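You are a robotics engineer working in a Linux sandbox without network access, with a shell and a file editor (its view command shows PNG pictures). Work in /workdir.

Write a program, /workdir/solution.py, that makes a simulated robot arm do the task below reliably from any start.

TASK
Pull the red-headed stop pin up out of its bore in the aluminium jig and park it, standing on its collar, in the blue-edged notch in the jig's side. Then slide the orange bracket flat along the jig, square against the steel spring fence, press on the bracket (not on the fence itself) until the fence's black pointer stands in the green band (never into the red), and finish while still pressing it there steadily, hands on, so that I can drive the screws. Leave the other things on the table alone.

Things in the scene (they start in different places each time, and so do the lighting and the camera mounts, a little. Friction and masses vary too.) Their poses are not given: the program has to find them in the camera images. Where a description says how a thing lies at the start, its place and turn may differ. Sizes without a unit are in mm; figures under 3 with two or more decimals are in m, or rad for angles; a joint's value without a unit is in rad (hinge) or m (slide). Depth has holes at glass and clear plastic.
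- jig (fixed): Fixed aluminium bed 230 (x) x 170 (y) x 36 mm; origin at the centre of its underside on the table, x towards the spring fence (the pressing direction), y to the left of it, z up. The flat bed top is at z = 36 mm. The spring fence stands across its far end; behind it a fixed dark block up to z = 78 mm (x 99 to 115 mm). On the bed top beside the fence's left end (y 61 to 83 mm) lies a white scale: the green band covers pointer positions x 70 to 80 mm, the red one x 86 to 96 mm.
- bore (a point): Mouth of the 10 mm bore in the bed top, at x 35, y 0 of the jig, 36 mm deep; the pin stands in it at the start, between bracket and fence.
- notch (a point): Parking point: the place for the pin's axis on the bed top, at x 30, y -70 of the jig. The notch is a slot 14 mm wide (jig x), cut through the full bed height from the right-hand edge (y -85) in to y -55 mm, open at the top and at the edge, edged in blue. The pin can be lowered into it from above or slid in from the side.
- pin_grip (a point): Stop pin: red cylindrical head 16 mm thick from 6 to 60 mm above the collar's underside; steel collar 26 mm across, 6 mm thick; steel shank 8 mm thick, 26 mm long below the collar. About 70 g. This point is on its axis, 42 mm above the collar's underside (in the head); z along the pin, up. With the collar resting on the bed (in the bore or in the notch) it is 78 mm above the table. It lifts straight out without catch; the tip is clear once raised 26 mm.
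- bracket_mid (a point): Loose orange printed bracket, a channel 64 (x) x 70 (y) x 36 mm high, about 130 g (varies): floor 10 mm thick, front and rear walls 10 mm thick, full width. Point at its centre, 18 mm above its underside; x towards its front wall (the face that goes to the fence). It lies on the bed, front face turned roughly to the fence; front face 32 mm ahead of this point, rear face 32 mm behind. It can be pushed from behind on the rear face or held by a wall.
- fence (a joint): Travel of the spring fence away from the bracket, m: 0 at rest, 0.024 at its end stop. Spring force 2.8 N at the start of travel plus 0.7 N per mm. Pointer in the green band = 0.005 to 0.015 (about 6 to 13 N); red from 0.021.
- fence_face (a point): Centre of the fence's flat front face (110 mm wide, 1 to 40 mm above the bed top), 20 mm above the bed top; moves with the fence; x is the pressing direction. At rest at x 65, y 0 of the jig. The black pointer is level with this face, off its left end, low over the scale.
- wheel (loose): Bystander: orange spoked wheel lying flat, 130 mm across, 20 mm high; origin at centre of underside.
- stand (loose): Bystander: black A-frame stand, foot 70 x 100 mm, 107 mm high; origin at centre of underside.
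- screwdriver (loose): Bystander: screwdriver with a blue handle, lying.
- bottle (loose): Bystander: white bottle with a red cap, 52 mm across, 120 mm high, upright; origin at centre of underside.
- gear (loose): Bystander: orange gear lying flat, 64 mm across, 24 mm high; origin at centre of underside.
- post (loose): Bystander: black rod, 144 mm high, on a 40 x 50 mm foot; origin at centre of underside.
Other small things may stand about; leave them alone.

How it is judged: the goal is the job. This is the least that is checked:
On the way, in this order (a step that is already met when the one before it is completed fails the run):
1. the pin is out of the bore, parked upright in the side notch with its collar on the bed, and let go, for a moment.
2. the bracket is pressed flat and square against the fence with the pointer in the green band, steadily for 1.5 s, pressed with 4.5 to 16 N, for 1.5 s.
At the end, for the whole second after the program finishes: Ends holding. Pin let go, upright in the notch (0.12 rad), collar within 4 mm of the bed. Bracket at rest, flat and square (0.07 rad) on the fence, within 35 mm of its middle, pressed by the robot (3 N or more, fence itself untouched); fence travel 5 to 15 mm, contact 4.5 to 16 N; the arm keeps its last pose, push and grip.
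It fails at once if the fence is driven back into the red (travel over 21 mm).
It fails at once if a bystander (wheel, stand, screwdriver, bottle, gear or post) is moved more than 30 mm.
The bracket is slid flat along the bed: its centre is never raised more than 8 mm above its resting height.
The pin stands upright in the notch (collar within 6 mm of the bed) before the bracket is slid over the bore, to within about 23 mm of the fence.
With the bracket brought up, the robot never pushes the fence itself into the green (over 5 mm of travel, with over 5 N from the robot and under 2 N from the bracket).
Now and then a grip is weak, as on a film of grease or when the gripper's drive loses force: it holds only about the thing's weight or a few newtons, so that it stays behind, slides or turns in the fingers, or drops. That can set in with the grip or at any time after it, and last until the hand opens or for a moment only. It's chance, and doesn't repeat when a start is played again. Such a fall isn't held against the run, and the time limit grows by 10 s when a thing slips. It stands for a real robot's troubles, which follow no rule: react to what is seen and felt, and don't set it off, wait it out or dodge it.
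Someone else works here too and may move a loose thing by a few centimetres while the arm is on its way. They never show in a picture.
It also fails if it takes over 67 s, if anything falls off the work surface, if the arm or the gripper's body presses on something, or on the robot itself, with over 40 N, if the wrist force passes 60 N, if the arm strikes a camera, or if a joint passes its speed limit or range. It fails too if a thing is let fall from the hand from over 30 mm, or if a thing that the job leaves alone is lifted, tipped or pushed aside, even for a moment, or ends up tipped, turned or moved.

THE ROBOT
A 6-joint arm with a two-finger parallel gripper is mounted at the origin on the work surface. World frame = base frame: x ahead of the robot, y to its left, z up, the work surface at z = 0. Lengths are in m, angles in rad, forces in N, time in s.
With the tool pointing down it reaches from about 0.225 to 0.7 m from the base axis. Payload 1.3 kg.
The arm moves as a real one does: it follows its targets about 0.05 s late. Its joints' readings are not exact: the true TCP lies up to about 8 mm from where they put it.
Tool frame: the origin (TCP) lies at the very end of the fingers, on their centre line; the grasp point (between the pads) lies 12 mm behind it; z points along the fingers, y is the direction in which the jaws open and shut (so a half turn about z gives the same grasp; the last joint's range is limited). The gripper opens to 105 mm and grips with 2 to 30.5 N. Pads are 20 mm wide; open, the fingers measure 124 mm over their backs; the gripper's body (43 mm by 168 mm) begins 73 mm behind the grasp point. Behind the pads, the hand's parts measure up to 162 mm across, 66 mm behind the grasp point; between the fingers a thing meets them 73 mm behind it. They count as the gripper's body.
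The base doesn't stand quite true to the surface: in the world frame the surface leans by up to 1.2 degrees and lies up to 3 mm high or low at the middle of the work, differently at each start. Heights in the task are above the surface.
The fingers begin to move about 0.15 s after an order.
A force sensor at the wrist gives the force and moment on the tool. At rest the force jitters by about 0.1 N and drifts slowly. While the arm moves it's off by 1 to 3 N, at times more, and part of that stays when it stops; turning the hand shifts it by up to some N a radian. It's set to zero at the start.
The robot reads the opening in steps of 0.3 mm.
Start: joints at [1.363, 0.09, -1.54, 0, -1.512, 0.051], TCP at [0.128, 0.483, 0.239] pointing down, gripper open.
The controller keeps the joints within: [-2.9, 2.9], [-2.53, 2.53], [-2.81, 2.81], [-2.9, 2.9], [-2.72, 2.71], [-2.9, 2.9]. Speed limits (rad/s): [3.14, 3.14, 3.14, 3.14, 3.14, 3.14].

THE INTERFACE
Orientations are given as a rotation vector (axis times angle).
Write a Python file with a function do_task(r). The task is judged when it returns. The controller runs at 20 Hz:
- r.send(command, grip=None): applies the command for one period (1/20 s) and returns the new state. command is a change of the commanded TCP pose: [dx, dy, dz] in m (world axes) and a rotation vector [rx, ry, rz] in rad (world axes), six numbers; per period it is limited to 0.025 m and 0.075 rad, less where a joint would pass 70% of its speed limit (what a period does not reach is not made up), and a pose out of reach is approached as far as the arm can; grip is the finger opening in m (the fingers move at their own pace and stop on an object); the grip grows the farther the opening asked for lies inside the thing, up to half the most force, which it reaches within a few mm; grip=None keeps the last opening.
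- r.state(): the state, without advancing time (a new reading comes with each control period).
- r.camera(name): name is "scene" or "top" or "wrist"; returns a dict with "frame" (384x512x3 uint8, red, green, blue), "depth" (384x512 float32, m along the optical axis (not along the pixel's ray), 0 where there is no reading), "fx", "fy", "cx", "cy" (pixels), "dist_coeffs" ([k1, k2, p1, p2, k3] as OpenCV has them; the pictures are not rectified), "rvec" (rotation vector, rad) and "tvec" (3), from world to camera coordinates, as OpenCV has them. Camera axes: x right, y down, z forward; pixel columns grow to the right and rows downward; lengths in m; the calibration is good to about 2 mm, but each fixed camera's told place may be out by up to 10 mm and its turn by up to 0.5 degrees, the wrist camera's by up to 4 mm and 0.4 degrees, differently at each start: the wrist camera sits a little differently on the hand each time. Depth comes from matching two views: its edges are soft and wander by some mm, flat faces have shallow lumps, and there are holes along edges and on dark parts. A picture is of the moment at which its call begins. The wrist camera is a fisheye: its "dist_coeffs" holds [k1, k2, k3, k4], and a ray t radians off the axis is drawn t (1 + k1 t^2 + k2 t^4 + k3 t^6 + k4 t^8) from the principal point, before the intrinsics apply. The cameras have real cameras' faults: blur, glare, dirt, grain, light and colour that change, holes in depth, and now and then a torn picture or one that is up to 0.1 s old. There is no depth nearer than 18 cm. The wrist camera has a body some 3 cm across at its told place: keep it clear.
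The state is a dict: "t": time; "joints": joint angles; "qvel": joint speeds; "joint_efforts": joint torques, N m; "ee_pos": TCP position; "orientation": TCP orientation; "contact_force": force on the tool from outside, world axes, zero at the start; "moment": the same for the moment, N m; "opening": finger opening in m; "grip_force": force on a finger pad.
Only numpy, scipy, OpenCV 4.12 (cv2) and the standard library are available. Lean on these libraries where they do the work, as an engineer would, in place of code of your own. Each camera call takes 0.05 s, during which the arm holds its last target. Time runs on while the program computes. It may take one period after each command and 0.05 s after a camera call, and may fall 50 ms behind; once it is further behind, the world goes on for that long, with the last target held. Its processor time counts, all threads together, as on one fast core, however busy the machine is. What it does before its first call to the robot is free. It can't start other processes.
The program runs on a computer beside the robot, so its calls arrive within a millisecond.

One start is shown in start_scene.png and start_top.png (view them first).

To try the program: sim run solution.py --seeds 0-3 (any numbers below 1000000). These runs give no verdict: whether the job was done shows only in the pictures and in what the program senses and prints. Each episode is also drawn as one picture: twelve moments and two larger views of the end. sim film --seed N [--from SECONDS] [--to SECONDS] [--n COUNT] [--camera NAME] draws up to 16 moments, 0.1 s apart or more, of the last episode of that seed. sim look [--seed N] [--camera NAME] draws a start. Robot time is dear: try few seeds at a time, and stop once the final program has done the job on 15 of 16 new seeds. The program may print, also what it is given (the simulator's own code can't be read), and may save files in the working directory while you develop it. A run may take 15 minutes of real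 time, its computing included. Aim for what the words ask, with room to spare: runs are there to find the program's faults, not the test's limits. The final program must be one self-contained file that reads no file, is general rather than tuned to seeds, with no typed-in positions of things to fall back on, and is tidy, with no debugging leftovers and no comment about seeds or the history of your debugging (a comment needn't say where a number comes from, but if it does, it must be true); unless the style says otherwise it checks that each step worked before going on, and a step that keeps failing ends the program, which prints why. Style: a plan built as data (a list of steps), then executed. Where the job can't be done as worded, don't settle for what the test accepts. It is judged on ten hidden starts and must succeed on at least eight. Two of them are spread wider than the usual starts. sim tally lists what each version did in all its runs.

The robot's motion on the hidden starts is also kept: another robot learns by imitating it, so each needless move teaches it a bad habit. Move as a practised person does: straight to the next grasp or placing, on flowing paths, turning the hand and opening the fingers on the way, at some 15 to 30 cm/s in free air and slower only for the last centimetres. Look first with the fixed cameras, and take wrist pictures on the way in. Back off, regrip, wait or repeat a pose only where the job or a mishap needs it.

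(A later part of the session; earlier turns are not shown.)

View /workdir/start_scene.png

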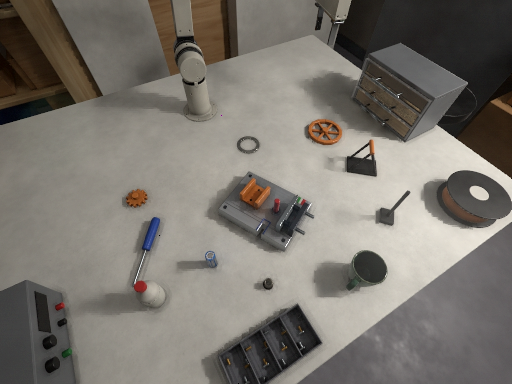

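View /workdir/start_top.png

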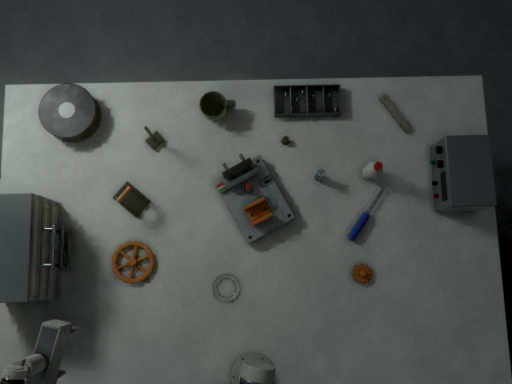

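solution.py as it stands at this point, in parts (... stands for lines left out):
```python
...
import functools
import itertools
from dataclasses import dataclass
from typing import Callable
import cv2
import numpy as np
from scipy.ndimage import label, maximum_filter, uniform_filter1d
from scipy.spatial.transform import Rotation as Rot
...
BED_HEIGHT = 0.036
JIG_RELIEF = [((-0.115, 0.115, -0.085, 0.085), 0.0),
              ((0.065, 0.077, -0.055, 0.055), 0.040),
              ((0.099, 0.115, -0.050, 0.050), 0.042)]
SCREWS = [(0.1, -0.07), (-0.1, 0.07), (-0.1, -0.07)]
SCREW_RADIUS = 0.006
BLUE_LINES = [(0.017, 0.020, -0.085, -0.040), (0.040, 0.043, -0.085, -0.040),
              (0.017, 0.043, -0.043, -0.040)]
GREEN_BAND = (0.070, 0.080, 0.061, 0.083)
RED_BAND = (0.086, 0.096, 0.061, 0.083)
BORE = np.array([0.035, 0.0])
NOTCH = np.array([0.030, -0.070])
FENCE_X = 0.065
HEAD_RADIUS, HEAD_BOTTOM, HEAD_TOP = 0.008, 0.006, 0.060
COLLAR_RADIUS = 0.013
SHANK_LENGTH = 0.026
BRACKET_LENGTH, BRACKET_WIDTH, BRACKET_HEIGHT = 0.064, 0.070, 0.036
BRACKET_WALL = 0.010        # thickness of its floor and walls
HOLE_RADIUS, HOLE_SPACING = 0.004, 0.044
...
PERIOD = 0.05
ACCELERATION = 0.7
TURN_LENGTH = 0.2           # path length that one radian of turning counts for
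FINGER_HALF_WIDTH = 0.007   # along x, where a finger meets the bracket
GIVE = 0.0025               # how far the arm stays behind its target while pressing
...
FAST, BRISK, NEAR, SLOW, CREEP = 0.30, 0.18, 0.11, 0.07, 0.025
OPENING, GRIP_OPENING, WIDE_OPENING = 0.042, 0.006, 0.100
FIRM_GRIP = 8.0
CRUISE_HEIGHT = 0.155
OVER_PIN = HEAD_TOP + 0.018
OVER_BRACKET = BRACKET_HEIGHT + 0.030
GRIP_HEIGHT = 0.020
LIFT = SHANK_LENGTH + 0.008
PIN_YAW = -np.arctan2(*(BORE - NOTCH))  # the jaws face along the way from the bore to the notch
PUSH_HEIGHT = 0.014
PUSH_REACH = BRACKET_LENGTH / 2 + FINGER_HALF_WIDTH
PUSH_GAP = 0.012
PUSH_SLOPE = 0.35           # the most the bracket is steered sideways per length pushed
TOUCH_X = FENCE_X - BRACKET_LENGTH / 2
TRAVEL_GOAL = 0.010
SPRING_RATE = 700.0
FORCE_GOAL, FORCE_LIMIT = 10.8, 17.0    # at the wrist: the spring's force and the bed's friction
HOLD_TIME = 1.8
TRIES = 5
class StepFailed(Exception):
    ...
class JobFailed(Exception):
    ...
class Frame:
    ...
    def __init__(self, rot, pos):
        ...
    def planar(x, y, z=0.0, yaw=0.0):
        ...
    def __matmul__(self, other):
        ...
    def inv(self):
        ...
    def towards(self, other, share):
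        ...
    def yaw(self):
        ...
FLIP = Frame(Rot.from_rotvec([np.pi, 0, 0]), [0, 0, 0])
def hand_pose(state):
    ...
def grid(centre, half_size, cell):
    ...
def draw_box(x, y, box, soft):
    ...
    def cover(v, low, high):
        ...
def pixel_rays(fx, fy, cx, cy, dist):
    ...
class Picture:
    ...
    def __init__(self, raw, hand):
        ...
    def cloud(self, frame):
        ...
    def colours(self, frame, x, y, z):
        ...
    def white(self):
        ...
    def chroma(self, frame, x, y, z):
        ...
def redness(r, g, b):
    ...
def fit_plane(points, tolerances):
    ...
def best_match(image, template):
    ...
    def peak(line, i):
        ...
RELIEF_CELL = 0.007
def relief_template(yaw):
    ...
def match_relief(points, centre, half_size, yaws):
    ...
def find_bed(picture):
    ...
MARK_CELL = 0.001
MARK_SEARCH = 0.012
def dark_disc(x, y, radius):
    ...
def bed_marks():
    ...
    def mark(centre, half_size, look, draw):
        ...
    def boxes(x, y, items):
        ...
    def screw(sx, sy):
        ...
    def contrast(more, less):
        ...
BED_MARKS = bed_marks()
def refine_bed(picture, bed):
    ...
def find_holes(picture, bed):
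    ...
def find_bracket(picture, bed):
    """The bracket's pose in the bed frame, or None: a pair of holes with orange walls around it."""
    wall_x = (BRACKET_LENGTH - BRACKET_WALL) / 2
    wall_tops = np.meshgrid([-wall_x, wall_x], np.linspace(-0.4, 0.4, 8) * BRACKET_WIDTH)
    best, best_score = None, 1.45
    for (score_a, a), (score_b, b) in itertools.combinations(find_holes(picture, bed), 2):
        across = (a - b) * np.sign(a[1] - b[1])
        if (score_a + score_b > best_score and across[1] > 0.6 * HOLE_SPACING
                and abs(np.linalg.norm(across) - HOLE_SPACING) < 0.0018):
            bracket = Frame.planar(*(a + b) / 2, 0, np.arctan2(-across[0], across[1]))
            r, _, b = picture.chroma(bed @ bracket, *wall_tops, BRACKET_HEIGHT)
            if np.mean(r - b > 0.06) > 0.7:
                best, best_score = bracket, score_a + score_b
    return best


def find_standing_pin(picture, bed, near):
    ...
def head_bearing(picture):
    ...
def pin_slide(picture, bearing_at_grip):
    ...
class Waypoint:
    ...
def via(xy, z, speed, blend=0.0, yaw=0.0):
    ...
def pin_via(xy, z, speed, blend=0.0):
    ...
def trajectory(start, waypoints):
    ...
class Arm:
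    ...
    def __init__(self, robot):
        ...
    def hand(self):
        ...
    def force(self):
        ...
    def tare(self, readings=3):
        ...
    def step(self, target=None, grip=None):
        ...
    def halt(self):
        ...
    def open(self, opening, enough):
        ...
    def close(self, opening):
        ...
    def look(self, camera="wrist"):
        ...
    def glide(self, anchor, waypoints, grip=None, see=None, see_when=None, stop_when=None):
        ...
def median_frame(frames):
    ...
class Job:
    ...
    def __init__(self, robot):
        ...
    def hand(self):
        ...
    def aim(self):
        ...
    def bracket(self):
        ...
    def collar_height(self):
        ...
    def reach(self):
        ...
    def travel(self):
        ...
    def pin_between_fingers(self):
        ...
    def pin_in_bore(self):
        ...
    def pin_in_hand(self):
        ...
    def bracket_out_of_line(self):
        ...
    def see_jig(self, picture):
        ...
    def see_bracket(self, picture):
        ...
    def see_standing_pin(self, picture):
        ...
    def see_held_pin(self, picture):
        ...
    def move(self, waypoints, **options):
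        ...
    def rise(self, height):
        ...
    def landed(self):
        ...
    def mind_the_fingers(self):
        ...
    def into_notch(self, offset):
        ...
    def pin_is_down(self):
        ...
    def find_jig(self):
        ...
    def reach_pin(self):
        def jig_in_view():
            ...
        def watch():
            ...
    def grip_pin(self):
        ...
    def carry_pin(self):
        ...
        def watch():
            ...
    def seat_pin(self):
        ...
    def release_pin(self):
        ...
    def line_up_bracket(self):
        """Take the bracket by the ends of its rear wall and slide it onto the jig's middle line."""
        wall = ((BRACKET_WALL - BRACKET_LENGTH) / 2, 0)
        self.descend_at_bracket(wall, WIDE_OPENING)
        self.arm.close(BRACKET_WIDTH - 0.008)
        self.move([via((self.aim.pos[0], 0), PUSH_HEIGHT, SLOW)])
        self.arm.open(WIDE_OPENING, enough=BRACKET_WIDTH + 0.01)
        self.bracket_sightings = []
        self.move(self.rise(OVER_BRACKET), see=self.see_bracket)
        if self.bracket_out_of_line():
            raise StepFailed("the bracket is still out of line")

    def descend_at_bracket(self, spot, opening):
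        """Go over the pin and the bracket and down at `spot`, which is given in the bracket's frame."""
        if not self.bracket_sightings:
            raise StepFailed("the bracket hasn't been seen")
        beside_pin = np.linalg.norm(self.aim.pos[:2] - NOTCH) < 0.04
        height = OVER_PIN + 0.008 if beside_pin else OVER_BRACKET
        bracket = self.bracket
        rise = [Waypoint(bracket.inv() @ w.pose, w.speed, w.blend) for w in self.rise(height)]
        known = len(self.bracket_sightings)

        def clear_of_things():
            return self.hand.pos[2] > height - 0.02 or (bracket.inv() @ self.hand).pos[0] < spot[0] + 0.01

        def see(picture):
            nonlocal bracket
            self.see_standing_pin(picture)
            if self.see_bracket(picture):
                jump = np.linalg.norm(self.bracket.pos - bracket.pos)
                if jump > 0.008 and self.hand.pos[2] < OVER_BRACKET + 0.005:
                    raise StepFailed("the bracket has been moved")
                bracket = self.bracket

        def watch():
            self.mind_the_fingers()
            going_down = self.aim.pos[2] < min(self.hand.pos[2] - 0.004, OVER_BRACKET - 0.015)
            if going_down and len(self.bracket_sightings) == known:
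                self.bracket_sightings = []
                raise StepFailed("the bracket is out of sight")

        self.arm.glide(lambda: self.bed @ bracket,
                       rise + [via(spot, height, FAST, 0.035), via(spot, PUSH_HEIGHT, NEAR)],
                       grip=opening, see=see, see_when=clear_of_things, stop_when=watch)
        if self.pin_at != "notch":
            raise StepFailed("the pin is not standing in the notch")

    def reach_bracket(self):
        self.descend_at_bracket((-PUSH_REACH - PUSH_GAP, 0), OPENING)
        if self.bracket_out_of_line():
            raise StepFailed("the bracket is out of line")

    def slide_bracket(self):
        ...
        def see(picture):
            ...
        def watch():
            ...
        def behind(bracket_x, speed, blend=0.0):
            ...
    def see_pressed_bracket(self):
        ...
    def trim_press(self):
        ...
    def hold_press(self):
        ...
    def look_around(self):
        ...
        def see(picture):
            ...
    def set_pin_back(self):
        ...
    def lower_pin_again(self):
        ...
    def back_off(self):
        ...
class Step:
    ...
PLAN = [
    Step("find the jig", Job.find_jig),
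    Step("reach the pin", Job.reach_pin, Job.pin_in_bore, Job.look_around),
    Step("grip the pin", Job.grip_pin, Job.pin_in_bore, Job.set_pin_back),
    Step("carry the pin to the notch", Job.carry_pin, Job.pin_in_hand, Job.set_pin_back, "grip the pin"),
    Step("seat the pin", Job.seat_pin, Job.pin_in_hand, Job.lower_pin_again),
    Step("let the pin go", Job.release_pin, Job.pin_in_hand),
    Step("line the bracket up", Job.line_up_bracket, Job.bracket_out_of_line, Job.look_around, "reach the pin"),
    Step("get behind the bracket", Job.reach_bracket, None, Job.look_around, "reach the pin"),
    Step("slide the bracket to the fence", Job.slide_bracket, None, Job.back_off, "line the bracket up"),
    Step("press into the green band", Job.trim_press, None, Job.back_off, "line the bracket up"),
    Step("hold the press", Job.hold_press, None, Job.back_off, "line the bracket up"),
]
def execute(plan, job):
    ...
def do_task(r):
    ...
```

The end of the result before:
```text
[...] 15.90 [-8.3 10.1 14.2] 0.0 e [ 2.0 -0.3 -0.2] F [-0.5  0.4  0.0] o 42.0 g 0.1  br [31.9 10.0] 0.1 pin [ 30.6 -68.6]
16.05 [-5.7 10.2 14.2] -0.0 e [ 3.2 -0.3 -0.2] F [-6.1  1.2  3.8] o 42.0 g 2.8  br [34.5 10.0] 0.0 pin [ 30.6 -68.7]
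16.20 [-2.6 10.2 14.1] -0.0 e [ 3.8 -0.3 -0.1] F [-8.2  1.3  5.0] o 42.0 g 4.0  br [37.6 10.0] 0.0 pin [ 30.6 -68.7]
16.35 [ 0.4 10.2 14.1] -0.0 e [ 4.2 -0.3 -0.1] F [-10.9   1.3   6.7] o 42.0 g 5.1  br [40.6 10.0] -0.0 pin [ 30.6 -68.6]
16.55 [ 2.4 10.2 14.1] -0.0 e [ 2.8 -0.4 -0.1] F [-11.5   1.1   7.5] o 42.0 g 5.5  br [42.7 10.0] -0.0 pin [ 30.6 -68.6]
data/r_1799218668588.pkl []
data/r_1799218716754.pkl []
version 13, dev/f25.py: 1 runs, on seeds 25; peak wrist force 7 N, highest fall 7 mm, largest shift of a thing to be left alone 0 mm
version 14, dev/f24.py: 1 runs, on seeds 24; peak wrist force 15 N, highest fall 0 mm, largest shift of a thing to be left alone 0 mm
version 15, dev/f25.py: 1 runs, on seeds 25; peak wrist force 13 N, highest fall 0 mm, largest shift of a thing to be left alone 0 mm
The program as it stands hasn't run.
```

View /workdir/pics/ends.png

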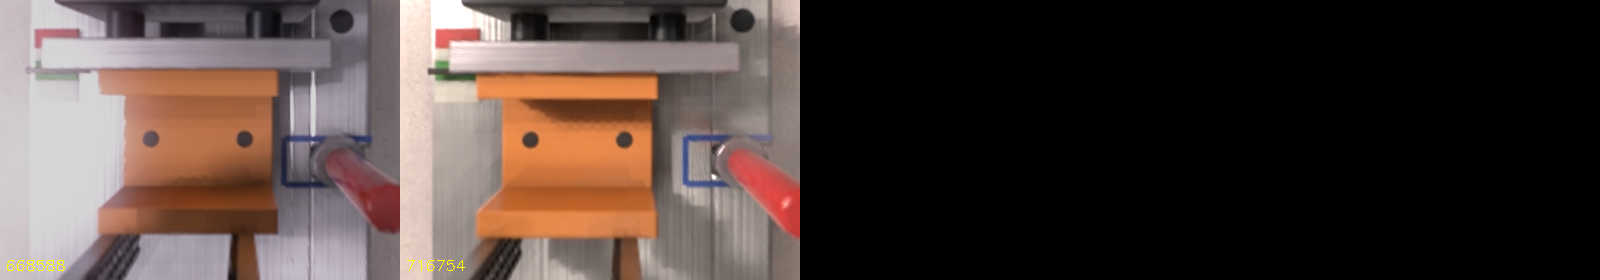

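```bash
cd /workdir; python - <<'E'
s=open('solution.py').read()
def rep(a,b):
    global s
    assert a in s,a
    s=s.replace(a,b)
rep('''OPENING)
        if self.bracket_out_of_line():
            raise StepFailed("the bracket is out of line")
''','''OPENING, must_be_in_line=True)
''')
rep("def descend_at_bracket(self, spot, opening):","def descend_at_bracket(self, spot, opening, must_be_in_line=False):")
rep('''                bracket = self.bracket

''','''                if must_be_in_line and self.bracket_out_of_line():
                    raise StepFailed("the bracket is out of line")
                bracket = self.bracket

''')
rep('''            r, _, b = picture.chroma(bed @ bracket, *wall_tops, BRACKET_HEIGHT)
            if np.mean(r - b > 0.06)''','''            red, _, blue = picture.chroma(bed @ bracket, *wall_tops, BRACKET_HEIGHT)
            if np.mean(red - blue > 0.06)''')
open('solution.py','w').write(s)
E
sed -n 1,460p solution.py
```

```bash
cd /workdir; sed -n '460,$p' solution.py; awk 'length>110{print FILENAME":"NR": "length}' solution.py; python -m pyflakes solution.py
```

```text
"""Park the stop pin in the jig's notch, then press the bracket against the spring fence.

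The fixed cameras find the jig roughly; the wrist camera refines it on the way in.
The bracket is pushed from behind with both fingers, so that it can square itself
on the fence. The job is the list PLAN at the end of the file.

Units are m, rad, N and s. The "bed" frame is the jig's frame raised to the bed top.
"""
import functools
import itertools
from dataclasses import dataclass
from typing import Callable

import cv2
import numpy as np
from scipy.ndimage import label, maximum_filter, uniform_filter1d
from scipy.spatial.transform import Rotation as Rot

cv2.setNumThreads(1)

# The things, in the bed frame. Boxes are (x0, x1, y0, y1).
BED_HEIGHT = 0.036
JIG_RELIEF = [((-0.115, 0.115, -0.085, 0.085), 0.0),
              ((0.065, 0.077, -0.055, 0.055), 0.040),
              ((0.099, 0.115, -0.050, 0.050), 0.042)]
SCREWS = [(0.1, -0.07), (-0.1, 0.07), (-0.1, -0.07)]
SCREW_RADIUS = 0.006
BLUE_LINES = [(0.017, 0.020, -0.085, -0.040), (0.040, 0.043, -0.085, -0.040),
              (0.017, 0.043, -0.043, -0.040)]
GREEN_BAND = (0.070, 0.080, 0.061, 0.083)
RED_BAND = (0.086, 0.096, 0.061, 0.083)
BORE = np.array([0.035, 0.0])
NOTCH = np.array([0.030, -0.070])
FENCE_X = 0.065
HEAD_RADIUS, HEAD_BOTTOM, HEAD_TOP = 0.008, 0.006, 0.060
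COLLAR_RADIUS = 0.013
SHANK_LENGTH = 0.026
BRACKET_LENGTH, BRACKET_WIDTH, BRACKET_HEIGHT = 0.064, 0.070, 0.036
BRACKET_WALL = 0.010        # thickness of its floor and walls
HOLE_RADIUS, HOLE_SPACING = 0.004, 0.044

# The robot.
PERIOD = 0.05
ACCELERATION = 0.7
TURN_LENGTH = 0.2           # path length that one radian of turning counts for
FINGER_HALF_WIDTH = 0.007   # along x, where a finger meets the bracket
GIVE = 0.0025               # how far the arm stays behind its target while pressing

# The way the job is done. Heights are those of the fingertips over the bed.
FAST, BRISK, NEAR, SLOW, CREEP = 0.30, 0.18, 0.11, 0.07, 0.025
OPENING, GRIP_OPENING, WIDE_OPENING = 0.042, 0.006, 0.100
FIRM_GRIP = 8.0
CRUISE_HEIGHT = 0.155
OVER_PIN = HEAD_TOP + 0.018
OVER_BRACKET = BRACKET_HEIGHT + 0.030
GRIP_HEIGHT = 0.020
LIFT = SHANK_LENGTH + 0.008
PIN_YAW = -np.arctan2(*(BORE - NOTCH))  # the jaws face along the way from the bore to the notch
PUSH_HEIGHT = 0.014
PUSH_REACH = BRACKET_LENGTH / 2 + FINGER_HALF_WIDTH
PUSH_GAP = 0.012
PUSH_SLOPE = 0.35           # the most the bracket is steered sideways per length pushed
TOUCH_X = FENCE_X - BRACKET_LENGTH / 2
TRAVEL_GOAL = 0.010
SPRING_RATE = 700.0
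FORCE_GOAL, FORCE_LIMIT = 10.8, 17.0    # at the wrist: the spring's force and the bed's friction
HOLD_TIME = 1.8
TRIES = 5


class StepFailed(Exception):
    """A step did not have the effect it should have had."""


class JobFailed(Exception):
    """The job can't be carried on."""


# ---------------------------------------------------------------- geometry

class Frame:
    """A rigid transform; `a @ b` applies a to another frame or to points."""

    def __init__(self, rot, pos):
        self.rot, self.pos = rot, np.array(pos, float)

    @staticmethod
    def planar(x, y, z=0.0, yaw=0.0):
        return Frame(Rot.from_rotvec([0, 0, yaw]), [x, y, z])

    def __matmul__(self, other):
        if isinstance(other, Frame):
            return Frame(self.rot * other.rot, self @ other.pos)
        return np.asarray(other) @ self.rot.as_matrix().T + self.pos

    def inv(self):
        return Frame(self.rot.inv(), -self.rot.inv().apply(self.pos))

    def towards(self, other, share):
        turn = Rot.from_rotvec(share * (other.rot * self.rot.inv()).as_rotvec())
        return Frame(turn * self.rot, self.pos + share * (other.pos - self.pos))

    @property
    def yaw(self):
        m = self.rot.as_matrix()
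        return np.arctan2(m[1, 0], m[0, 0])


# The "hand" frame is the tool frame turned over, so that its z points up like the bed's.
FLIP = Frame(Rot.from_rotvec([np.pi, 0, 0]), [0, 0, 0])


def hand_pose(state):
    return Frame(Rot.from_rotvec(state["orientation"]), state["ee_pos"]) @ FLIP


def grid(centre, half_size, cell):
    """x and y of a raster's cells; x grows with the column and y with the row."""
    nx, ny = np.rint(np.asarray(half_size) / cell).astype(int)
    return np.meshgrid(centre[0] + cell * np.arange(-nx, nx + 1),
                       centre[1] + cell * np.arange(-ny, ny + 1))


def draw_box(x, y, box, soft):
    """Share of each cell that a box with edges of width `soft` covers."""
    def cover(v, low, high):
        return np.clip(np.minimum(v - low, high - v) / soft + 0.5, 0, 1)
    return cover(x, *box[:2]) * cover(y, *box[2:])


# ---------------------------------------------------------------- seeing

@functools.cache
def pixel_rays(fx, fy, cx, cy, dist):
    """Rays of unit depth through every second pixel."""
    pixels = np.dstack(np.meshgrid(np.arange(0, 512.0, 2), np.arange(0, 384.0, 2)))
    undistort = cv2.fisheye.undistortPoints if len(dist) == 4 else cv2.undistortPoints
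    k = np.array([[fx, 0, cx], [0, fy, cy], [0, 0, 1]])
    xy = undistort(pixels.reshape(-1, 1, 2), k, np.array(dist)).reshape(-1, 2)
    return np.c_[xy, np.ones(len(xy))]


class Picture:
    """A camera's picture, with the camera's and the hand's pose."""

    def __init__(self, raw, hand):
        self.rgb, self.depth = raw["frame"], raw["depth"]
        self.lens = raw["fx"], raw["fy"], raw["cx"], raw["cy"], tuple(raw["dist_coeffs"])
        self.pose = Frame(Rot.from_rotvec(raw["rvec"]), raw["tvec"]).inv()
        self.hand = hand

    def cloud(self, frame):
        """The depth readings as points in `frame`."""
        depth = self.depth[::2, ::2].ravel()
        return frame.inv() @ self.pose @ (pixel_rays(*self.lens) * depth[:, None])[depth > 0]

    def colours(self, frame, x, y, z):
        """The wrist camera's colours at a raster of points given in `frame`."""
        fx, fy, cx, cy, dist = self.lens
        points = np.dstack(np.broadcast_arrays(x, y, z))
        p = self.pose.inv() @ frame @ points.reshape(-1, 3)
        k = np.array([[fx, 0, cx], [0, fy, cy], [0, 0, 1]])
        uv = cv2.fisheye.distortPoints((p[:, :2] / p[:, 2:])[:, None], k, np.array(dist))
        uv = uv.reshape(*points.shape[:2], 2).astype(np.float32)
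        return cv2.remap(self.rgb, uv, None, cv2.INTER_LINEAR).astype(np.float32)

    @functools.cached_property
    def white(self):
        """The light's colour, from the table and the jig, which are both grey."""
        patch = self.rgb[20:280:4, 100:412:4].reshape(-1, 3) + 1.0
        return np.median(patch / patch.mean(axis=1, keepdims=True), axis=0)

    def chroma(self, frame, x, y, z):
        """Red, green and blue as shares of the brightness, under white light."""
        rgb = self.colours(frame, x, y, z) / self.white + 3
        return np.moveaxis(rgb / rgb.sum(axis=-1, keepdims=True), -1, 0).astype(np.float32)


def redness(r, g, b):
    """Well above zero on the pin's head, about zero on grey and on orange."""
    return (r - g) - 1.4 * np.maximum(g - b, 0)


def fit_plane(points, tolerances):
    """The frame that lies in the points' main, nearly level plane."""
    design = np.c_[points[:, :2], np.ones(len(points))]
    k = np.array([0, 0, np.median(points[:, 2])])
    for tolerance in tolerances:
        near = abs(points[:, 2] - design @ k) < tolerance
        k = np.linalg.lstsq(design[near], points[near, 2], rcond=None)[0]
    return Frame(Rot.from_rotvec([k[1], -k[0], 0]), [0, 0, k[2]])


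def best_match(image, template):
    """Score and place of the best match, in cells from the image's centre."""
    scores = cv2.matchTemplate(image, template, cv2.TM_CCOEFF_NORMED)
    _, score, _, (col, row) = cv2.minMaxLoc(scores)

    def peak(line, i):
        if not 0 < i < len(line) - 1:
            return i - (len(line) - 1) / 2
        a, b, c = line[i - 1:i + 2]
        return i - (len(line) - 1) / 2 + (c - a) / (2 * (2 * b - a - c) + 1e-9)
    return score, np.array([peak(scores[row], col), peak(scores[:, col], row)])


RELIEF_CELL = 0.007


def relief_template(yaw):
    gx, gy = grid((0, 0), (0.155, 0.155), RELIEF_CELL)
    x, y = gx * np.cos(yaw) + gy * np.sin(yaw), gy * np.cos(yaw) - gx * np.sin(yaw)
    heights = sum((top or BED_HEIGHT) * draw_box(x, y, box, RELIEF_CELL) for box, top in JIG_RELIEF)
    return cv2.GaussianBlur(heights.astype(np.float32), (0, 0), 0.8)


def match_relief(points, centre, half_size, yaws):
    """Score and pose of the jig's shape among points whose z is their height over the table."""
    shape = grid(centre, half_size, RELIEF_CELL)[0].shape
    cells = np.rint((points[:, :2] - centre) / RELIEF_CELL).astype(int) + np.array(shape[::-1]) // 2
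    inside = np.all((cells >= 0) & (cells < shape[::-1]), axis=1)
    index = cells[inside, 1] * shape[1] + cells[inside, 0]
    count, total = (
        cv2.GaussianBlur(np.bincount(index, w, np.prod(shape)).reshape(shape).astype(np.float32), (0, 0), 0.8)
        for w in (None, np.clip(points[inside, 2], 0, 0.08)))
    heights = total / (count + 1e-3)
    matches = [(*best_match(heights, relief_template(yaw)), yaw) for yaw in yaws]
    score, place, yaw = max(matches, key=lambda match: match[0])
    return score, Frame.planar(*(centre + place * RELIEF_CELL), BED_HEIGHT, yaw)


def find_bed(picture):
    """Score and rough pose of the bed, from a fixed camera's depth."""
    centre, half_size = np.array([0.5, 0.0]), np.array([0.42, 0.58])
    points = picture.cloud(Frame.planar(0, 0))
    points = points[np.all(abs(points - [*centre, 0]) < [*half_size, 0.2], axis=1)]
    table = fit_plane(points[::5], (0.025, 0.012, 0.008))
    points = table.inv() @ points
    _, bed = match_relief(points, centre, half_size, np.radians(np.arange(-180, 180, 15)))
    yaws = bed.yaw + np.radians([end + turn for end in (0, -180) for turn in np.arange(-12, 13, 1.5)])
    score, bed = match_relief(points, bed.pos[:2], (0.19, 0.19), yaws)
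    return score, table @ bed


MARK_CELL = 0.001
MARK_SEARCH = 0.012


def dark_disc(x, y, radius):
    return np.clip((np.hypot(x, y) - radius) / MARK_CELL + 0.5, 0, 1).astype(np.float32)


def bed_marks():
    """The flat marks on the bed, as (centre, half size, what they look like, template)."""
    def mark(centre, half_size, look, draw):
        template = draw(*grid(centre, half_size, MARK_CELL)).astype(np.float32)
        return np.array(centre), np.array(half_size), look, cv2.GaussianBlur(template, (0, 0), 0.8)

    def boxes(x, y, items):
        return np.max([draw_box(x, y, box, MARK_CELL) for box in items], axis=0)

    def screw(sx, sy):
        return mark((sx, sy), (0.009, 0.009), lambda pic, *at: pic.colours(*at).mean(axis=-1),
                    lambda x, y: dark_disc(x - sx, y - sy, SCREW_RADIUS))

    def contrast(more, less):
        return lambda pic, *at: np.subtract(*pic.chroma(*at)[[more, less]])

    return [mark((0.030, -0.058), (0.018, 0.024), contrast(2, 0), lambda x, y: boxes(x, y, BLUE_LINES)),
            mark((0.083, 0.078), (0.018, 0.010), contrast(0, 1),
                 lambda x, y: 1.5 * boxes(x, y, [RED_BAND]) - boxes(x, y, [GREEN_BAND])),
            *(screw(*place) for place in SCREWS)]


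BED_MARKS = bed_marks()


def refine_bed(picture, bed):
    """The bed's pose from a wrist picture: its plane from depth, the rest from its marks."""
    points = picture.cloud(bed)
    points = points[np.all(abs(points) < [0.19, 0.19, 0.08], axis=1)]
    top = points[np.all(abs(points) < [0.10, 0.07, 0.022], axis=1)]
    if len(top) < 300:
        return None
    level = fit_plane(top, (0.005, 0.003, 0.0015))
    _, shift = match_relief(level.inv() @ points + [0, 0, BED_HEIGHT], np.zeros(2), (0.19, 0.19), [0.0])
    bed = bed @ level @ Frame.planar(*shift.pos[:2])

    nominal, seen = [], []
    for centre, half_size, look, template in BED_MARKS:
        image = look(picture, bed, *grid(centre, half_size + MARK_SEARCH, MARK_CELL), 0.0)
        score, place = best_match(image, template)
        if score > 0.65:
            nominal.append(centre)
            seen.append(centre + place * MARK_CELL)
    if len(seen) < 3:
        return None
    nominal, seen = np.array(nominal), np.array(seen)
    fit, agree = cv2.estimateAffinePartial2D(nominal, seen, ransacReprojThreshold=0.0015)
    if fit is None or agree.sum() < 3 or abs(np.hypot(*fit[:, 0]) - 1) > 0.025:
        return None
    return bed @ Frame.planar(*fit[:, 2], 0, np.arctan2(fit[1, 0], fit[0, 0]))


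def find_holes(picture, bed):
    """Score and place of every spot that might be a hole in the bracket's orange floor."""
    x, y = grid((-0.025, 0), (0.1, 0.095), MARK_CELL)
    rgb = (picture.colours(bed, x, y, BRACKET_WALL) / picture.white).astype(np.float32)
    image = rgb[..., 0] - 0.7 * rgb[..., 2]
    in_orange = cv2.blur((rgb[..., 0] - rgb[..., 2]) / (rgb.sum(axis=-1) + 9), (15, 15)) > 0.05
    template = dark_disc(*grid((0, 0), (0.006, 0.006), MARK_CELL), HOLE_RADIUS)
    margin = len(template) // 2 + 1
    scores = np.pad(cv2.matchTemplate(image, template, cv2.TM_CCOEFF_NORMED)[1:-1, 1:-1], margin)
    for row, col in np.argwhere((scores > 0.6) & (scores == maximum_filter(scores, 5)) & in_orange):
        score, place = best_match(image[row - margin:row + margin + 1, col - margin:col + margin + 1], template)
        yield score, np.array([x[row, col], y[row, col]]) + place * MARK_CELL


def find_bracket(picture, bed):
    """The bracket's pose in the bed frame, or None: a pair of holes with orange walls around it."""
    wall_x = (BRACKET_LENGTH - BRACKET_WALL) / 2
    wall_tops = np.meshgrid([-wall_x, wall_x], np.linspace(-0.4, 0.4, 8) * BRACKET_WIDTH)
    best, best_score = None, 1.45
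    for (score_a, a), (score_b, b) in itertools.combinations(find_holes(picture, bed), 2):
        across = (a - b) * np.sign(a[1] - b[1])
        if (score_a + score_b > best_score and across[1] > 0.6 * HOLE_SPACING
                and abs(np.linalg.norm(across) - HOLE_SPACING) < 0.0018):
            bracket = Frame.planar(*(a + b) / 2, 0, np.arctan2(-across[0], across[1]))
            red, _, blue = picture.chroma(bed @ bracket, *wall_tops, BRACKET_HEIGHT)
            if np.mean(red - blue > 0.06) > 0.7:
                best, best_score = bracket, score_a + score_b
    return best


def find_standing_pin(picture, bed, near):
    """Where the pin stands upright on its collar close to `near`, or None.

    An upright head covers the same spot in the plane of its foot as in that of its top.
    """
    cell = 0.0008
    x, y = grid(near, (0.04, 0.04), cell)
    both = np.ones(x.shape, np.uint8)
    for z in (HEAD_BOTTOM, HEAD_TOP):
        mask = (cv2.blur(redness(*picture.chroma(bed, x, y, z)), (3, 3)) > 0.05).astype(np.uint8)
        mask = cv2.morphologyEx(mask, cv2.MORPH_OPEN, np.ones((5, 5), np.uint8))
        outlines = cv2.findContours(mask, cv2.RETR_EXTERNAL, cv2.CHAIN_APPROX_SIMPLE)[0]
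        if not outlines:
            return None
        hull = cv2.convexHull(max(outlines, key=cv2.contourArea))
        both &= cv2.fillConvexPoly(np.zeros_like(both), hull, 1)
    if not 0.5 < both.sum() * cell ** 2 / (np.pi * HEAD_RADIUS ** 2) < 1.8:
        return None
    place = np.array([x[both > 0].mean(), y[both > 0].mean()])
    return place if np.all(abs(place - near) < [0.006, 0.014]) else None


def head_bearing(picture):
    """Slope from straight down of the wrist camera's ray to the far edge of the held pin's top."""
    eye = (picture.hand.inv() @ picture.pose).pos
    top = HEAD_TOP - GRIP_HEIGHT
    x, y = grid((0.01, 0.002), (0.03, 0.012), 0.0004)
    profile = cv2.blur(redness(*picture.chroma(picture.hand, x, y, top)), (3, 13)).max(axis=0)
    if profile.max() < 0.06:
        return None
    runs, _ = label(profile > max(0.35 * profile.max(), 0.045))
    edge = x[0, np.argmax(runs == np.bincount(runs, profile * (runs > 0)).argmax())]
    return (eye[0] - edge) / (eye[2] - top)


def pin_slide(picture, bearing_at_grip):
    """How far the pin has slid down in the fingers, or None if it isn't seen."""
    bearing = head_bearing(picture)
    if bearing is None or bearing_at_grip is None:
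        return None
    eye = (picture.hand.inv() @ picture.pose).pos
    return (eye[2] - HEAD_TOP + GRIP_HEIGHT) * (bearing_at_grip / bearing - 1)


# ---------------------------------------------------------------- moving

@dataclass
class Waypoint:
    pose: Frame
    speed: float            # top speed on the way to it
    blend: float = 0.0      # the corner is rounded from this far before to this far after it


def via(xy, z, speed, blend=0.0, yaw=0.0):
    return Waypoint(Frame.planar(*xy, z, yaw), speed, blend)


def pin_via(xy, z, speed, blend=0.0):
    return via(xy, z, speed, blend, PIN_YAW)


def trajectory(start, waypoints):
    """Rows of position and scaled turn, one per half period, along a rounded path at smooth speed."""
    corners = np.array([np.r_[pose.pos, TURN_LENGTH * pose.rot.as_rotvec()]
                        for pose in [start] + [w.pose for w in waypoints]])
    legs = np.diff(corners, axis=0)
    lengths = np.linalg.norm(legs, axis=1) + 1e-9
    u = np.linspace(0, 1, 31)[1:, None]
    path, caps = [corners[:1]], [[0.0]]
    for i, w in enumerate(waypoints):
        here, corner = path[-1][-1], corners[i + 1]
        last = i == len(waypoints) - 1
        blend = 0 if last else min(w.blend, 0.9 * np.linalg.norm(corner - here), 0.9 * lengths[i + 1])
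        enter = corner - blend * legs[i] / lengths[i]
        path.append(here + u * (enter - here))
        caps.append(np.full(len(u), w.speed))
        if blend:
            leave = corner + blend * legs[i + 1] / lengths[i + 1]
            path.append((1 - u) ** 2 * enter + 2 * u * (1 - u) * corner + u ** 2 * leave)
            caps.append(np.linspace(w.speed, waypoints[i + 1].speed, len(u)))
    path, speed = np.vstack(path), np.concatenate(caps)

    steps = np.diff(path, axis=0)
    ds = np.linalg.norm(steps, axis=1) + 1e-9
    bend = np.linalg.norm(np.diff(steps / ds[:, None], axis=0), axis=1) / ds[1:]
    speed[1:-1] = np.minimum(speed[1:-1], np.sqrt(ACCELERATION / (bend + 1e-9)))
    speed[-1] = 0
    for i in range(len(ds)):
        speed[i + 1] = min(speed[i + 1], np.sqrt(speed[i] ** 2 + 2 * ACCELERATION * ds[i]))
    for i in reversed(range(len(ds))):
        speed[i] = min(speed[i], np.sqrt(speed[i + 1] ** 2 + 2 * ACCELERATION * ds[i]))
    times = np.r_[0, np.cumsum(2 * ds / (speed[:-1] + speed[1:]))]

    ticks = np.arange(-PERIOD, times[-1] + 1.5 * PERIOD, PERIOD / 2)
    samples = np.column_stack([np.interp(ticks, times, column) for column in path.T])
    return uniform_filter1d(samples, 5, axis=0, mode="nearest")


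class Arm:
    """Commands hand poses and keeps the latest readings."""

    def __init__(self, robot):
        self.robot = robot
        self.state = robot.state()
        self.target = self.hand
        self.forces = [self.state["contact_force"]]
        self.zero = np.zeros(3)

    @property
    def hand(self):
        return hand_pose(self.state)

    @property
    def force(self):
        """Force on the hand since the last tare, in the hand's axes."""
        return self.target.rot.inv().apply(self.forces[-1] - self.zero)

    def tare(self, readings=3):
        self.zero = np.mean(self.forces[-readings:], axis=0)

    def step(self, target=None, grip=None):
        """Spend one period going to `target`, or as far towards it as one period allows."""
        target = target or self.target
        share = min(1, 0.024 / (np.linalg.norm(target.pos - self.target.pos) + 1e-9),
                    0.074 / ((target.rot * self.target.rot.inv()).magnitude() + 1e-9))
        target = self.target.towards(target, share)
```

```text
        target = self.target.towards(target, share)
        turn = (target.rot * self.target.rot.inv()).as_rotvec()
        self.state = self.robot.send(np.r_[target.pos - self.target.pos, turn], grip)
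        self.target = target
        self.forces.append(self.state["contact_force"])

    def halt(self):
        """Stop where the hand is, instead of running on to its target."""
        self.step(Frame(self.target.rot, self.hand.pos))

    def open(self, opening, enough):
        """Open the fingers and wait until they are `enough` apart."""
        for _ in range(20):
            self.step(grip=opening)
            if self.state["opening"] > enough:
                return
        raise StepFailed("the fingers don't open")

    def close(self, opening):
        """Close the fingers on a thing, giving way sideways so that they centre on it."""
        self.step(grip=opening)
        self.step()
        self.tare()
        gripping = 0
        for _ in range(16):
            side = self.force[1] if abs(self.force[1]) > 1 else 0.0
            self.step(self.target @ Frame.planar(0, np.clip(0.00015 * side, -0.001, 0.001)))
            gripping += self.state["grip_force"] > FIRM_GRIP
            if gripping >= 2 and abs(self.force[1]) < 2:
                return

    def look(self, camera="wrist"):
        hand = hand_pose(self.robot.state())
        picture = Picture(self.robot.camera(camera), hand)
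        self.state = self.robot.state()
        return picture

    def glide(self, anchor, waypoints, grip=None, see=None, see_when=None, stop_when=None):
        """Follow waypoints given in the frame anchor(), which may be corrected on the way.

        Wrist pictures are passed to see(), as long as see_when() holds if that is given.
        stop_when() is asked in every period; it may end the move or raise StepFailed.
        """
        if not waypoints:
            return
        eased = smooth = anchor()
        samples = trajectory(smooth.inv() @ self.target, waypoints)
        last, index, last_look = len(samples) - 1, 0, 0
        while index < last or np.linalg.norm(smooth.pos - anchor().pos) > 0.0005:
            index += 2
            looking = bool(see and last_look + 6 <= index < last and (not see_when or see_when()))
            # The target stands still during a picture, so it is sent half a period ahead.
            sample = samples[min(index + looking, last)]
            eased = eased.towards(anchor(), 0.4)
            smooth = smooth.towards(eased, 0.4)
            self.step(smooth @ Frame(Rot.from_rotvec(sample[3:] / TURN_LENGTH), sample[:3]), grip)
            if looking:
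                see(self.look())
                last_look = index
                index += 2
            if stop_when and stop_when():
                self.halt()
                return


# ---------------------------------------------------------------- the steps

def median_frame(frames):
    """The middle of several estimates of one pose."""
    offsets = [frames[-1].inv() @ frame for frame in frames]
    return frames[-1] @ Frame(Rot.from_rotvec(np.median([o.rot.as_rotvec() for o in offsets], axis=0)),
                              np.median([o.pos for o in offsets], axis=0))


class Job:
    """What is known about the scene, and the steps that act on it."""

    def __init__(self, robot):
        self.arm = Arm(robot)
        self.bed = None
        self.bed_sightings = []
        self.bracket_sightings = []
        self.unread = []                # pictures not yet searched for the bracket
        self.pin_at = "bore"            # "bore", "hand", "notch" or "unknown"
        self.grip_place = None          # where the hand was when it took the pin
        self.bearing_at_grip = None
        self.slide = 0.0                # how far the pin has slid down in the fingers since
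        self.reaches = []               # measured distances from the pushing hand to the bracket's centre
        self.notch_offsets = itertools.cycle((-0.004, 0.004, -0.007))

    # What is known.

    @property
    def hand(self):
        """The hand's pose in the bed frame, as read."""
        return self.bed.inv() @ self.arm.hand

    @property
    def aim(self):
        """The hand's pose in the bed frame, as commanded."""
        return self.bed.inv() @ self.arm.target

    @property
    def bracket(self):
        return median_frame(self.bracket_sightings[-3:])

    @property
    def collar_height(self):
        return self.hand.pos[2] - self.grip_place[2] - self.slide

    @property
    def reach(self):
        return np.median(self.reaches[-3:] or [PUSH_REACH])

    @property
    def travel(self):
        """The fence's travel, from the bracket's place if that was seen and else from the force."""
        if self.reaches:
            return self.hand.pos[0] + self.reach - TOUCH_X
        return TRAVEL_GOAL - (FORCE_GOAL + self.arm.force[0]) / SPRING_RATE

    @property
    def pin_between_fingers(self):
        return abs(self.arm.state["opening"] - 2 * HEAD_RADIUS) < 0.005

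    def pin_in_bore(self):
        return self.pin_at == "bore"

    def pin_in_hand(self):
        return self.pin_at == "hand"

    def bracket_out_of_line(self):
        """Whether pushing alone can't steer the bracket past the parked pin to the fence's middle."""
        if not self.bracket_sightings:
            return False
        x, y, _ = self.bracket.pos
        run_to_pin = max(NOTCH[0] - COLLAR_RADIUS - BRACKET_LENGTH / 2 - x, 0)
        lowest_y = NOTCH[1] + COLLAR_RADIUS + BRACKET_WIDTH / 2 + 0.006
        return (y + PUSH_SLOPE * run_to_pin < lowest_y
                or abs(y) - PUSH_SLOPE * max(TOUCH_X - PUSH_GAP - x, 0) > 0.015)

    # What is taken from wrist pictures.

    def see_jig(self, picture):
        """Refine the bed's pose and, once that is known, look for the bracket on it."""
        bed = refine_bed(picture, self.bed)
        if bed:
            self.bed_sightings.append(bed)
            self.bed = median_frame(self.bed_sightings[-3:])
        self.unread.append(picture)
        while self.bed_sightings and self.unread:
            self.see_bracket(self.unread.pop(0))

    def see_bracket(self, picture):
        bracket = find_bracket(picture, self.bed)
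        if bracket:
            self.bracket_sightings.append(bracket)
        return bracket

    def see_standing_pin(self, picture):
        for name, place in (("notch", NOTCH), ("bore", BORE)):
            if self.pin_at == "unknown" and find_standing_pin(picture, self.bed, place) is not None:
                self.pin_at = name

    def see_held_pin(self, picture):
        slide = pin_slide(picture, self.bearing_at_grip)
        if slide is not None:
            self.slide = slide

    # Pieces of moves.

    def move(self, waypoints, **options):
        self.arm.glide(lambda: self.bed, waypoints, **options)

    def rise(self, height):
        """The waypoint that takes the hand straight up to `height`, if it is lower."""
        aim = self.aim
        return [via(aim.pos[:2], height, BRISK, 0.025, aim.yaw)] if aim.pos[2] < height - 0.005 else []

    def landed(self):
        return self.arm.force[2] > 3.5

    def mind_the_fingers(self):
        if self.arm.force[2] > 9:
            raise StepFailed("a finger has landed on something")

    def into_notch(self, offset):
        """Waypoints that lift the held pin's tip clear, take it over the notch and lower it."""
        level = self.grip_place[2] + self.slide
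        goal = self.grip_place[:2] + NOTCH - BORE + (offset, 0)
        return [pin_via(self.aim.pos[:2], level + LIFT, SLOW, 0.006), pin_via(goal, level + LIFT, BRISK, 0.008),
                pin_via(goal, level + 0.003, SLOW, 0.001), pin_via(goal, level - 0.001, CREEP)]

    def pin_is_down(self):
        return not self.pin_between_fingers or (self.hand.pos[1] < NOTCH[1] + 0.008 and self.landed())

    # The steps.

    def find_jig(self):
        for camera in ("top", "scene"):
            score, self.bed = find_bed(self.arm.look(camera))
            if score > 0.85:
                return
        raise StepFailed("the fixed cameras don't show the jig")

    def reach_pin(self):
        def jig_in_view():
            place = self.hand.pos
            return np.linalg.norm(place[:2] - BORE) < 0.18 and place[2] > OVER_PIN

        def watch():
            self.mind_the_fingers()
            if self.aim.pos[2] < OVER_PIN + 0.015 and not self.bed_sightings:
                raise StepFailed("the wrist camera doesn't show the jig's marks")

        cruise = [] if self.bed_sightings else [pin_via(BORE - (0.005, 0), CRUISE_HEIGHT, FAST, 0.07)]
        self.move(cruise + [pin_via(BORE, OVER_PIN, BRISK, 0.015), pin_via(BORE, GRIP_HEIGHT, NEAR)],
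                  grip=OPENING, see=self.see_jig, see_when=jig_in_view, stop_when=watch)

    def grip_pin(self):
        self.arm.close(GRIP_OPENING)
        self.pin_at, self.grip_place, self.slide = "hand", self.aim.pos, 0.0
        self.bearing_at_grip = head_bearing(self.arm.look())
        if not self.pin_between_fingers:
            raise StepFailed("the fingers have closed beside the pin")
        if self.arm.state["grip_force"] < FIRM_GRIP:
            raise StepFailed("the grip is weak")

    def carry_pin(self):
        """Pull the pin out, giving way to its side load in the bore, and lower it into the notch."""
        slide_before, give = self.slide, 0.0

        def watch():
            nonlocal give
            from_bore = self.grip_place[1] + give - self.aim.pos[1]
            side = self.arm.force[1]
            slipping = self.slide > slide_before + 0.005 or self.arm.state["grip_force"] < FIRM_GRIP
            if from_bore < 0.05 and slipping and self.collar_height < SHANK_LENGTH - 0.004:
                raise StepFailed("the pin slips before it is out of the bore")
            if from_bore < 0.002 and abs(side) > 2.5:
                give += np.clip(0.0001 * side, -0.0005, 0.0005)
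            if 0.004 < from_bore < 0.03 and side > 9:
                raise StepFailed("the pin's tip has caught in the bore")
            return self.pin_is_down()

        self.arm.glide(lambda: self.bed @ Frame.planar(0, give), self.into_notch(0.0),
                       see=self.see_held_pin, stop_when=watch)

    def seat_pin(self):
        for _ in range(2):
            self.see_held_pin(self.arm.look())
            if not self.pin_between_fingers or self.collar_height < 0.006:
                return
        raise StepFailed("the pin's collar is not down on the bed")

    def release_pin(self):
        self.arm.open(OPENING, enough=0.019)
        self.pin_at = "unknown"

    def line_up_bracket(self):
        """Take the bracket by the ends of its rear wall and slide it onto the jig's middle line."""
        wall = ((BRACKET_WALL - BRACKET_LENGTH) / 2, 0)
        self.descend_at_bracket(wall, WIDE_OPENING)
        self.arm.close(BRACKET_WIDTH - 0.008)
        self.move([via((self.aim.pos[0], 0), PUSH_HEIGHT, SLOW)])
        self.arm.open(WIDE_OPENING, enough=BRACKET_WIDTH + 0.01)
        self.bracket_sightings = []
        self.move(self.rise(OVER_BRACKET), see=self.see_bracket)
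        if self.bracket_out_of_line():
            raise StepFailed("the bracket is still out of line")

    def descend_at_bracket(self, spot, opening, must_be_in_line=False):
        """Go over the pin and the bracket and down at `spot`, which is given in the bracket's frame."""
        if not self.bracket_sightings:
            raise StepFailed("the bracket hasn't been seen")
        beside_pin = np.linalg.norm(self.aim.pos[:2] - NOTCH) < 0.04
        height = OVER_PIN + 0.008 if beside_pin else OVER_BRACKET
        bracket = self.bracket
        rise = [Waypoint(bracket.inv() @ w.pose, w.speed, w.blend) for w in self.rise(height)]
        known = len(self.bracket_sightings)

        def clear_of_things():
            return self.hand.pos[2] > height - 0.02 or (bracket.inv() @ self.hand).pos[0] < spot[0] + 0.01

        def see(picture):
            nonlocal bracket
            self.see_standing_pin(picture)
            if self.see_bracket(picture):
                jump = np.linalg.norm(self.bracket.pos - bracket.pos)
                if jump > 0.008 and self.hand.pos[2] < OVER_BRACKET + 0.005:
                    raise StepFailed("the bracket has been moved")
                if must_be_in_line and self.bracket_out_of_line():
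                    raise StepFailed("the bracket is out of line")
                bracket = self.bracket

        def watch():
            self.mind_the_fingers()
            going_down = self.aim.pos[2] < min(self.hand.pos[2] - 0.004, OVER_BRACKET - 0.015)
            if going_down and len(self.bracket_sightings) == known:
                self.bracket_sightings = []
                raise StepFailed("the bracket is out of sight")

        self.arm.glide(lambda: self.bed @ bracket,
                       rise + [via(spot, height, FAST, 0.035), via(spot, PUSH_HEIGHT, NEAR)],
                       grip=opening, see=see, see_when=clear_of_things, stop_when=watch)
        if self.pin_at != "notch":
            raise StepFailed("the pin is not standing in the notch")

    def reach_bracket(self):
        self.descend_at_bracket((-PUSH_REACH - PUSH_GAP, 0), OPENING, must_be_in_line=True)

    def slide_bracket(self):
        """Push the bracket up to the fence, steering it square on the way, and on into the spring."""
        start = self.bracket
        x, y, _ = start.pos
        lined_up_x = max(min(x + max(abs(y) / PUSH_SLOPE, 0.045), TOUCH_X - PUSH_GAP), x + 0.002)
        end_y = y - np.clip(y, *PUSH_SLOPE * (lined_up_x - x) * np.array([-1, 1]))
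        touch = start @ [-PUSH_REACH, 0, 0]
        self.reaches, astray = [], []

        def see(picture):
            bracket = self.see_bracket(picture)
            if bracket:
                ahead = picture.hand.inv() @ self.bed @ bracket
                astray.append(abs(ahead.pos[1]) > 0.014 or abs(ahead.yaw) > 0.2)
                if self.hand.pos[0] > touch[0] + 0.006 and abs(ahead.pos[0] - PUSH_REACH) < 0.007:
                    self.reaches.append(ahead.pos[0])
                if astray[-2:] == [True, True]:
                    raise StepFailed("the bracket is not in front of the fingers")

        def watch():
            if self.hand.pos[0] + PUSH_REACH < TOUCH_X - 0.008:
                if -self.arm.force[0] > 7:
                    raise StepFailed("the bracket is blocked")
                self.arm.tare(8)
            return -self.arm.force[0] > FORCE_LIMIT

        def behind(bracket_x, speed, blend=0.0):
            return via((bracket_x - PUSH_REACH, end_y), PUSH_HEIGHT, speed, blend)

        self.arm.tare()
        self.arm.glide(lambda: self.bed @ Frame.planar(PUSH_REACH - self.reach, 0),
                       [via(touch[:2], PUSH_HEIGHT, SLOW, 0.005, start.yaw), behind(lined_up_x, NEAR, 0.008),
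                        behind(max(TOUCH_X - 0.004, lined_up_x + 0.002), SLOW, 0.002),
                        behind(TOUCH_X + TRAVEL_GOAL + GIVE, CREEP)], see=see, stop_when=watch)

    def see_pressed_bracket(self):
        """Check that the bracket lies square on the fence, and measure its place again."""
        self.arm.step()
        bracket = self.see_bracket(self.arm.look())
        if bracket:
            if abs(bracket.yaw) > 0.05 or abs(bracket.pos[1]) > 0.028:
                raise StepFailed("the bracket is not square on the middle of the fence")
            self.reaches = [bracket.pos[0] - self.hand.pos[0]]

    def trim_press(self):
        for _ in range(4):
            self.see_pressed_bracket()
            missing = TRAVEL_GOAL - self.travel
            if abs(missing) < 0.002:
                return
            if missing > 0 and -self.arm.force[0] > FORCE_LIMIT:
                raise StepFailed("the bracket is blocked")
            goal = self.aim.pos[:2] + (np.clip(missing, -0.004, 0.004), 0)
            self.move([via(goal, PUSH_HEIGHT, CREEP)])
        raise StepFailed("the pointer doesn't settle in the green band")

    def hold_press(self):
        for _ in range(round(HOLD_TIME / PERIOD)):
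            self.arm.step()
        self.see_pressed_bracket()
        force = -self.arm.force[0]
        if force < 5.5 or abs(self.travel - TRAVEL_GOAL) > 0.003:
            raise StepFailed("the press has not held")
        print(f"Holding the bracket: fence travel {1000 * self.travel:.1f} mm, {force:.1f} N at the wrist.")

    # The recoveries.

    def look_around(self):
        """Rise over the bed and look for the jig, the bracket and the pin, if one of them is missing."""
        def see(picture):
            self.see_jig(picture)
            self.see_standing_pin(picture)

        self.arm.halt()
        if self.pin_at == "notch" and self.bracket_sightings:
            if self.arm.state["opening"] > BRACKET_WIDTH:
                self.move(self.rise(OVER_BRACKET))      # narrowing the fingers here would grip the bracket
            return
        self.move(self.rise(0.11) + [via((-0.07, 0), 0.13, BRISK)], see=see)
        see(self.arm.look())
        if self.pin_at == "unknown":
            raise JobFailed("the pin stands neither in the bore nor in the notch")

    def set_pin_back(self):
        """Lower the pin into the bore again and open the hand for a new grip."""
        self.arm.halt()
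        self.see_held_pin(self.arm.look())
        over_bore = self.grip_place[:2]
        if self.pin_between_fingers and self.collar_height > 0.003:
            self.move([pin_via(over_bore, self.aim.pos[2], SLOW, 0.003),
                       pin_via(over_bore, self.grip_place[2] + self.slide, SLOW)], stop_when=self.landed)
            self.see_held_pin(self.arm.look())
            if self.pin_between_fingers and self.collar_height > SHANK_LENGTH - 0.004:
                return      # the tip stands on the bed, so the pin would fall if let go
        self.arm.open(OPENING, enough=0.025)
        self.pin_at = "bore"
        self.move([pin_via(BORE, self.aim.pos[2], SLOW, 0.005), pin_via(BORE, GRIP_HEIGHT, NEAR)])

    def lower_pin_again(self):
        """Lift the pin's tip off the notch's edge and lower it a little to one side."""
        self.move(self.into_notch(next(self.notch_offsets)), see=self.see_held_pin, stop_when=self.pin_is_down)

    def back_off(self):
        self.arm.halt()
        aim = self.aim
        self.move([Waypoint(aim @ Frame.planar(-PUSH_GAP - TRAVEL_GOAL, 0), SLOW)], see=self.see_bracket)


# ---------------------------------------------------------------- the plan

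@dataclass
class Step:
    name: str
    act: Callable                   # raises StepFailed if its check fails
    needed: Callable = None         # the step is skipped unless this holds
    recover: Callable = None        # done after a failure ...
    resume: str = None              # ... before going on from this step (or from the failed one)


PLAN = [
    Step("find the jig", Job.find_jig),
    Step("reach the pin", Job.reach_pin, Job.pin_in_bore, Job.look_around),
    Step("grip the pin", Job.grip_pin, Job.pin_in_bore, Job.set_pin_back),
    Step("carry the pin to the notch", Job.carry_pin, Job.pin_in_hand, Job.set_pin_back, "grip the pin"),
    Step("seat the pin", Job.seat_pin, Job.pin_in_hand, Job.lower_pin_again),
    Step("let the pin go", Job.release_pin, Job.pin_in_hand),
    Step("line the bracket up", Job.line_up_bracket, Job.bracket_out_of_line, Job.look_around, "reach the pin"),
    Step("get behind the bracket", Job.reach_bracket, None, Job.look_around, "reach the pin"),
    Step("slide the bracket to the fence", Job.slide_bracket, None, Job.back_off, "line the bracket up"),
    Step("press into the green band", Job.trim_press, None, Job.back_off, "line the bracket up"),
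    Step("hold the press", Job.hold_press, None, Job.back_off, "line the bracket up"),
]


def execute(plan, job):
    names = [step.name for step in plan]
    failures = dict.fromkeys(names, 0)
    index = 0
    while index < len(plan):
        step = plan[index]
        try:
            if not step.needed or step.needed(job):
                step.act(job)
            index += 1
        except StepFailed as failure:
            failures[step.name] += 1
            if failures[step.name] == TRIES:
                raise JobFailed(f"'{step.name}' failed {TRIES} times: {failure}") from None
            print(f"{job.arm.state['t']:.1f} s, {step.name}: {failure}; trying again.")
            if step.recover:
                step.recover(job)
            index = names.index(step.resume or step.name)


def do_task(r):
    try:
        execute(PLAN, Job(r))
    except (JobFailed, StepFailed) as failure:
        print(f"Giving up: {failure}.")
solution.py:315: 112
solution.py:650: 112
solution.py:871: 111
solution.py:897: 112
```

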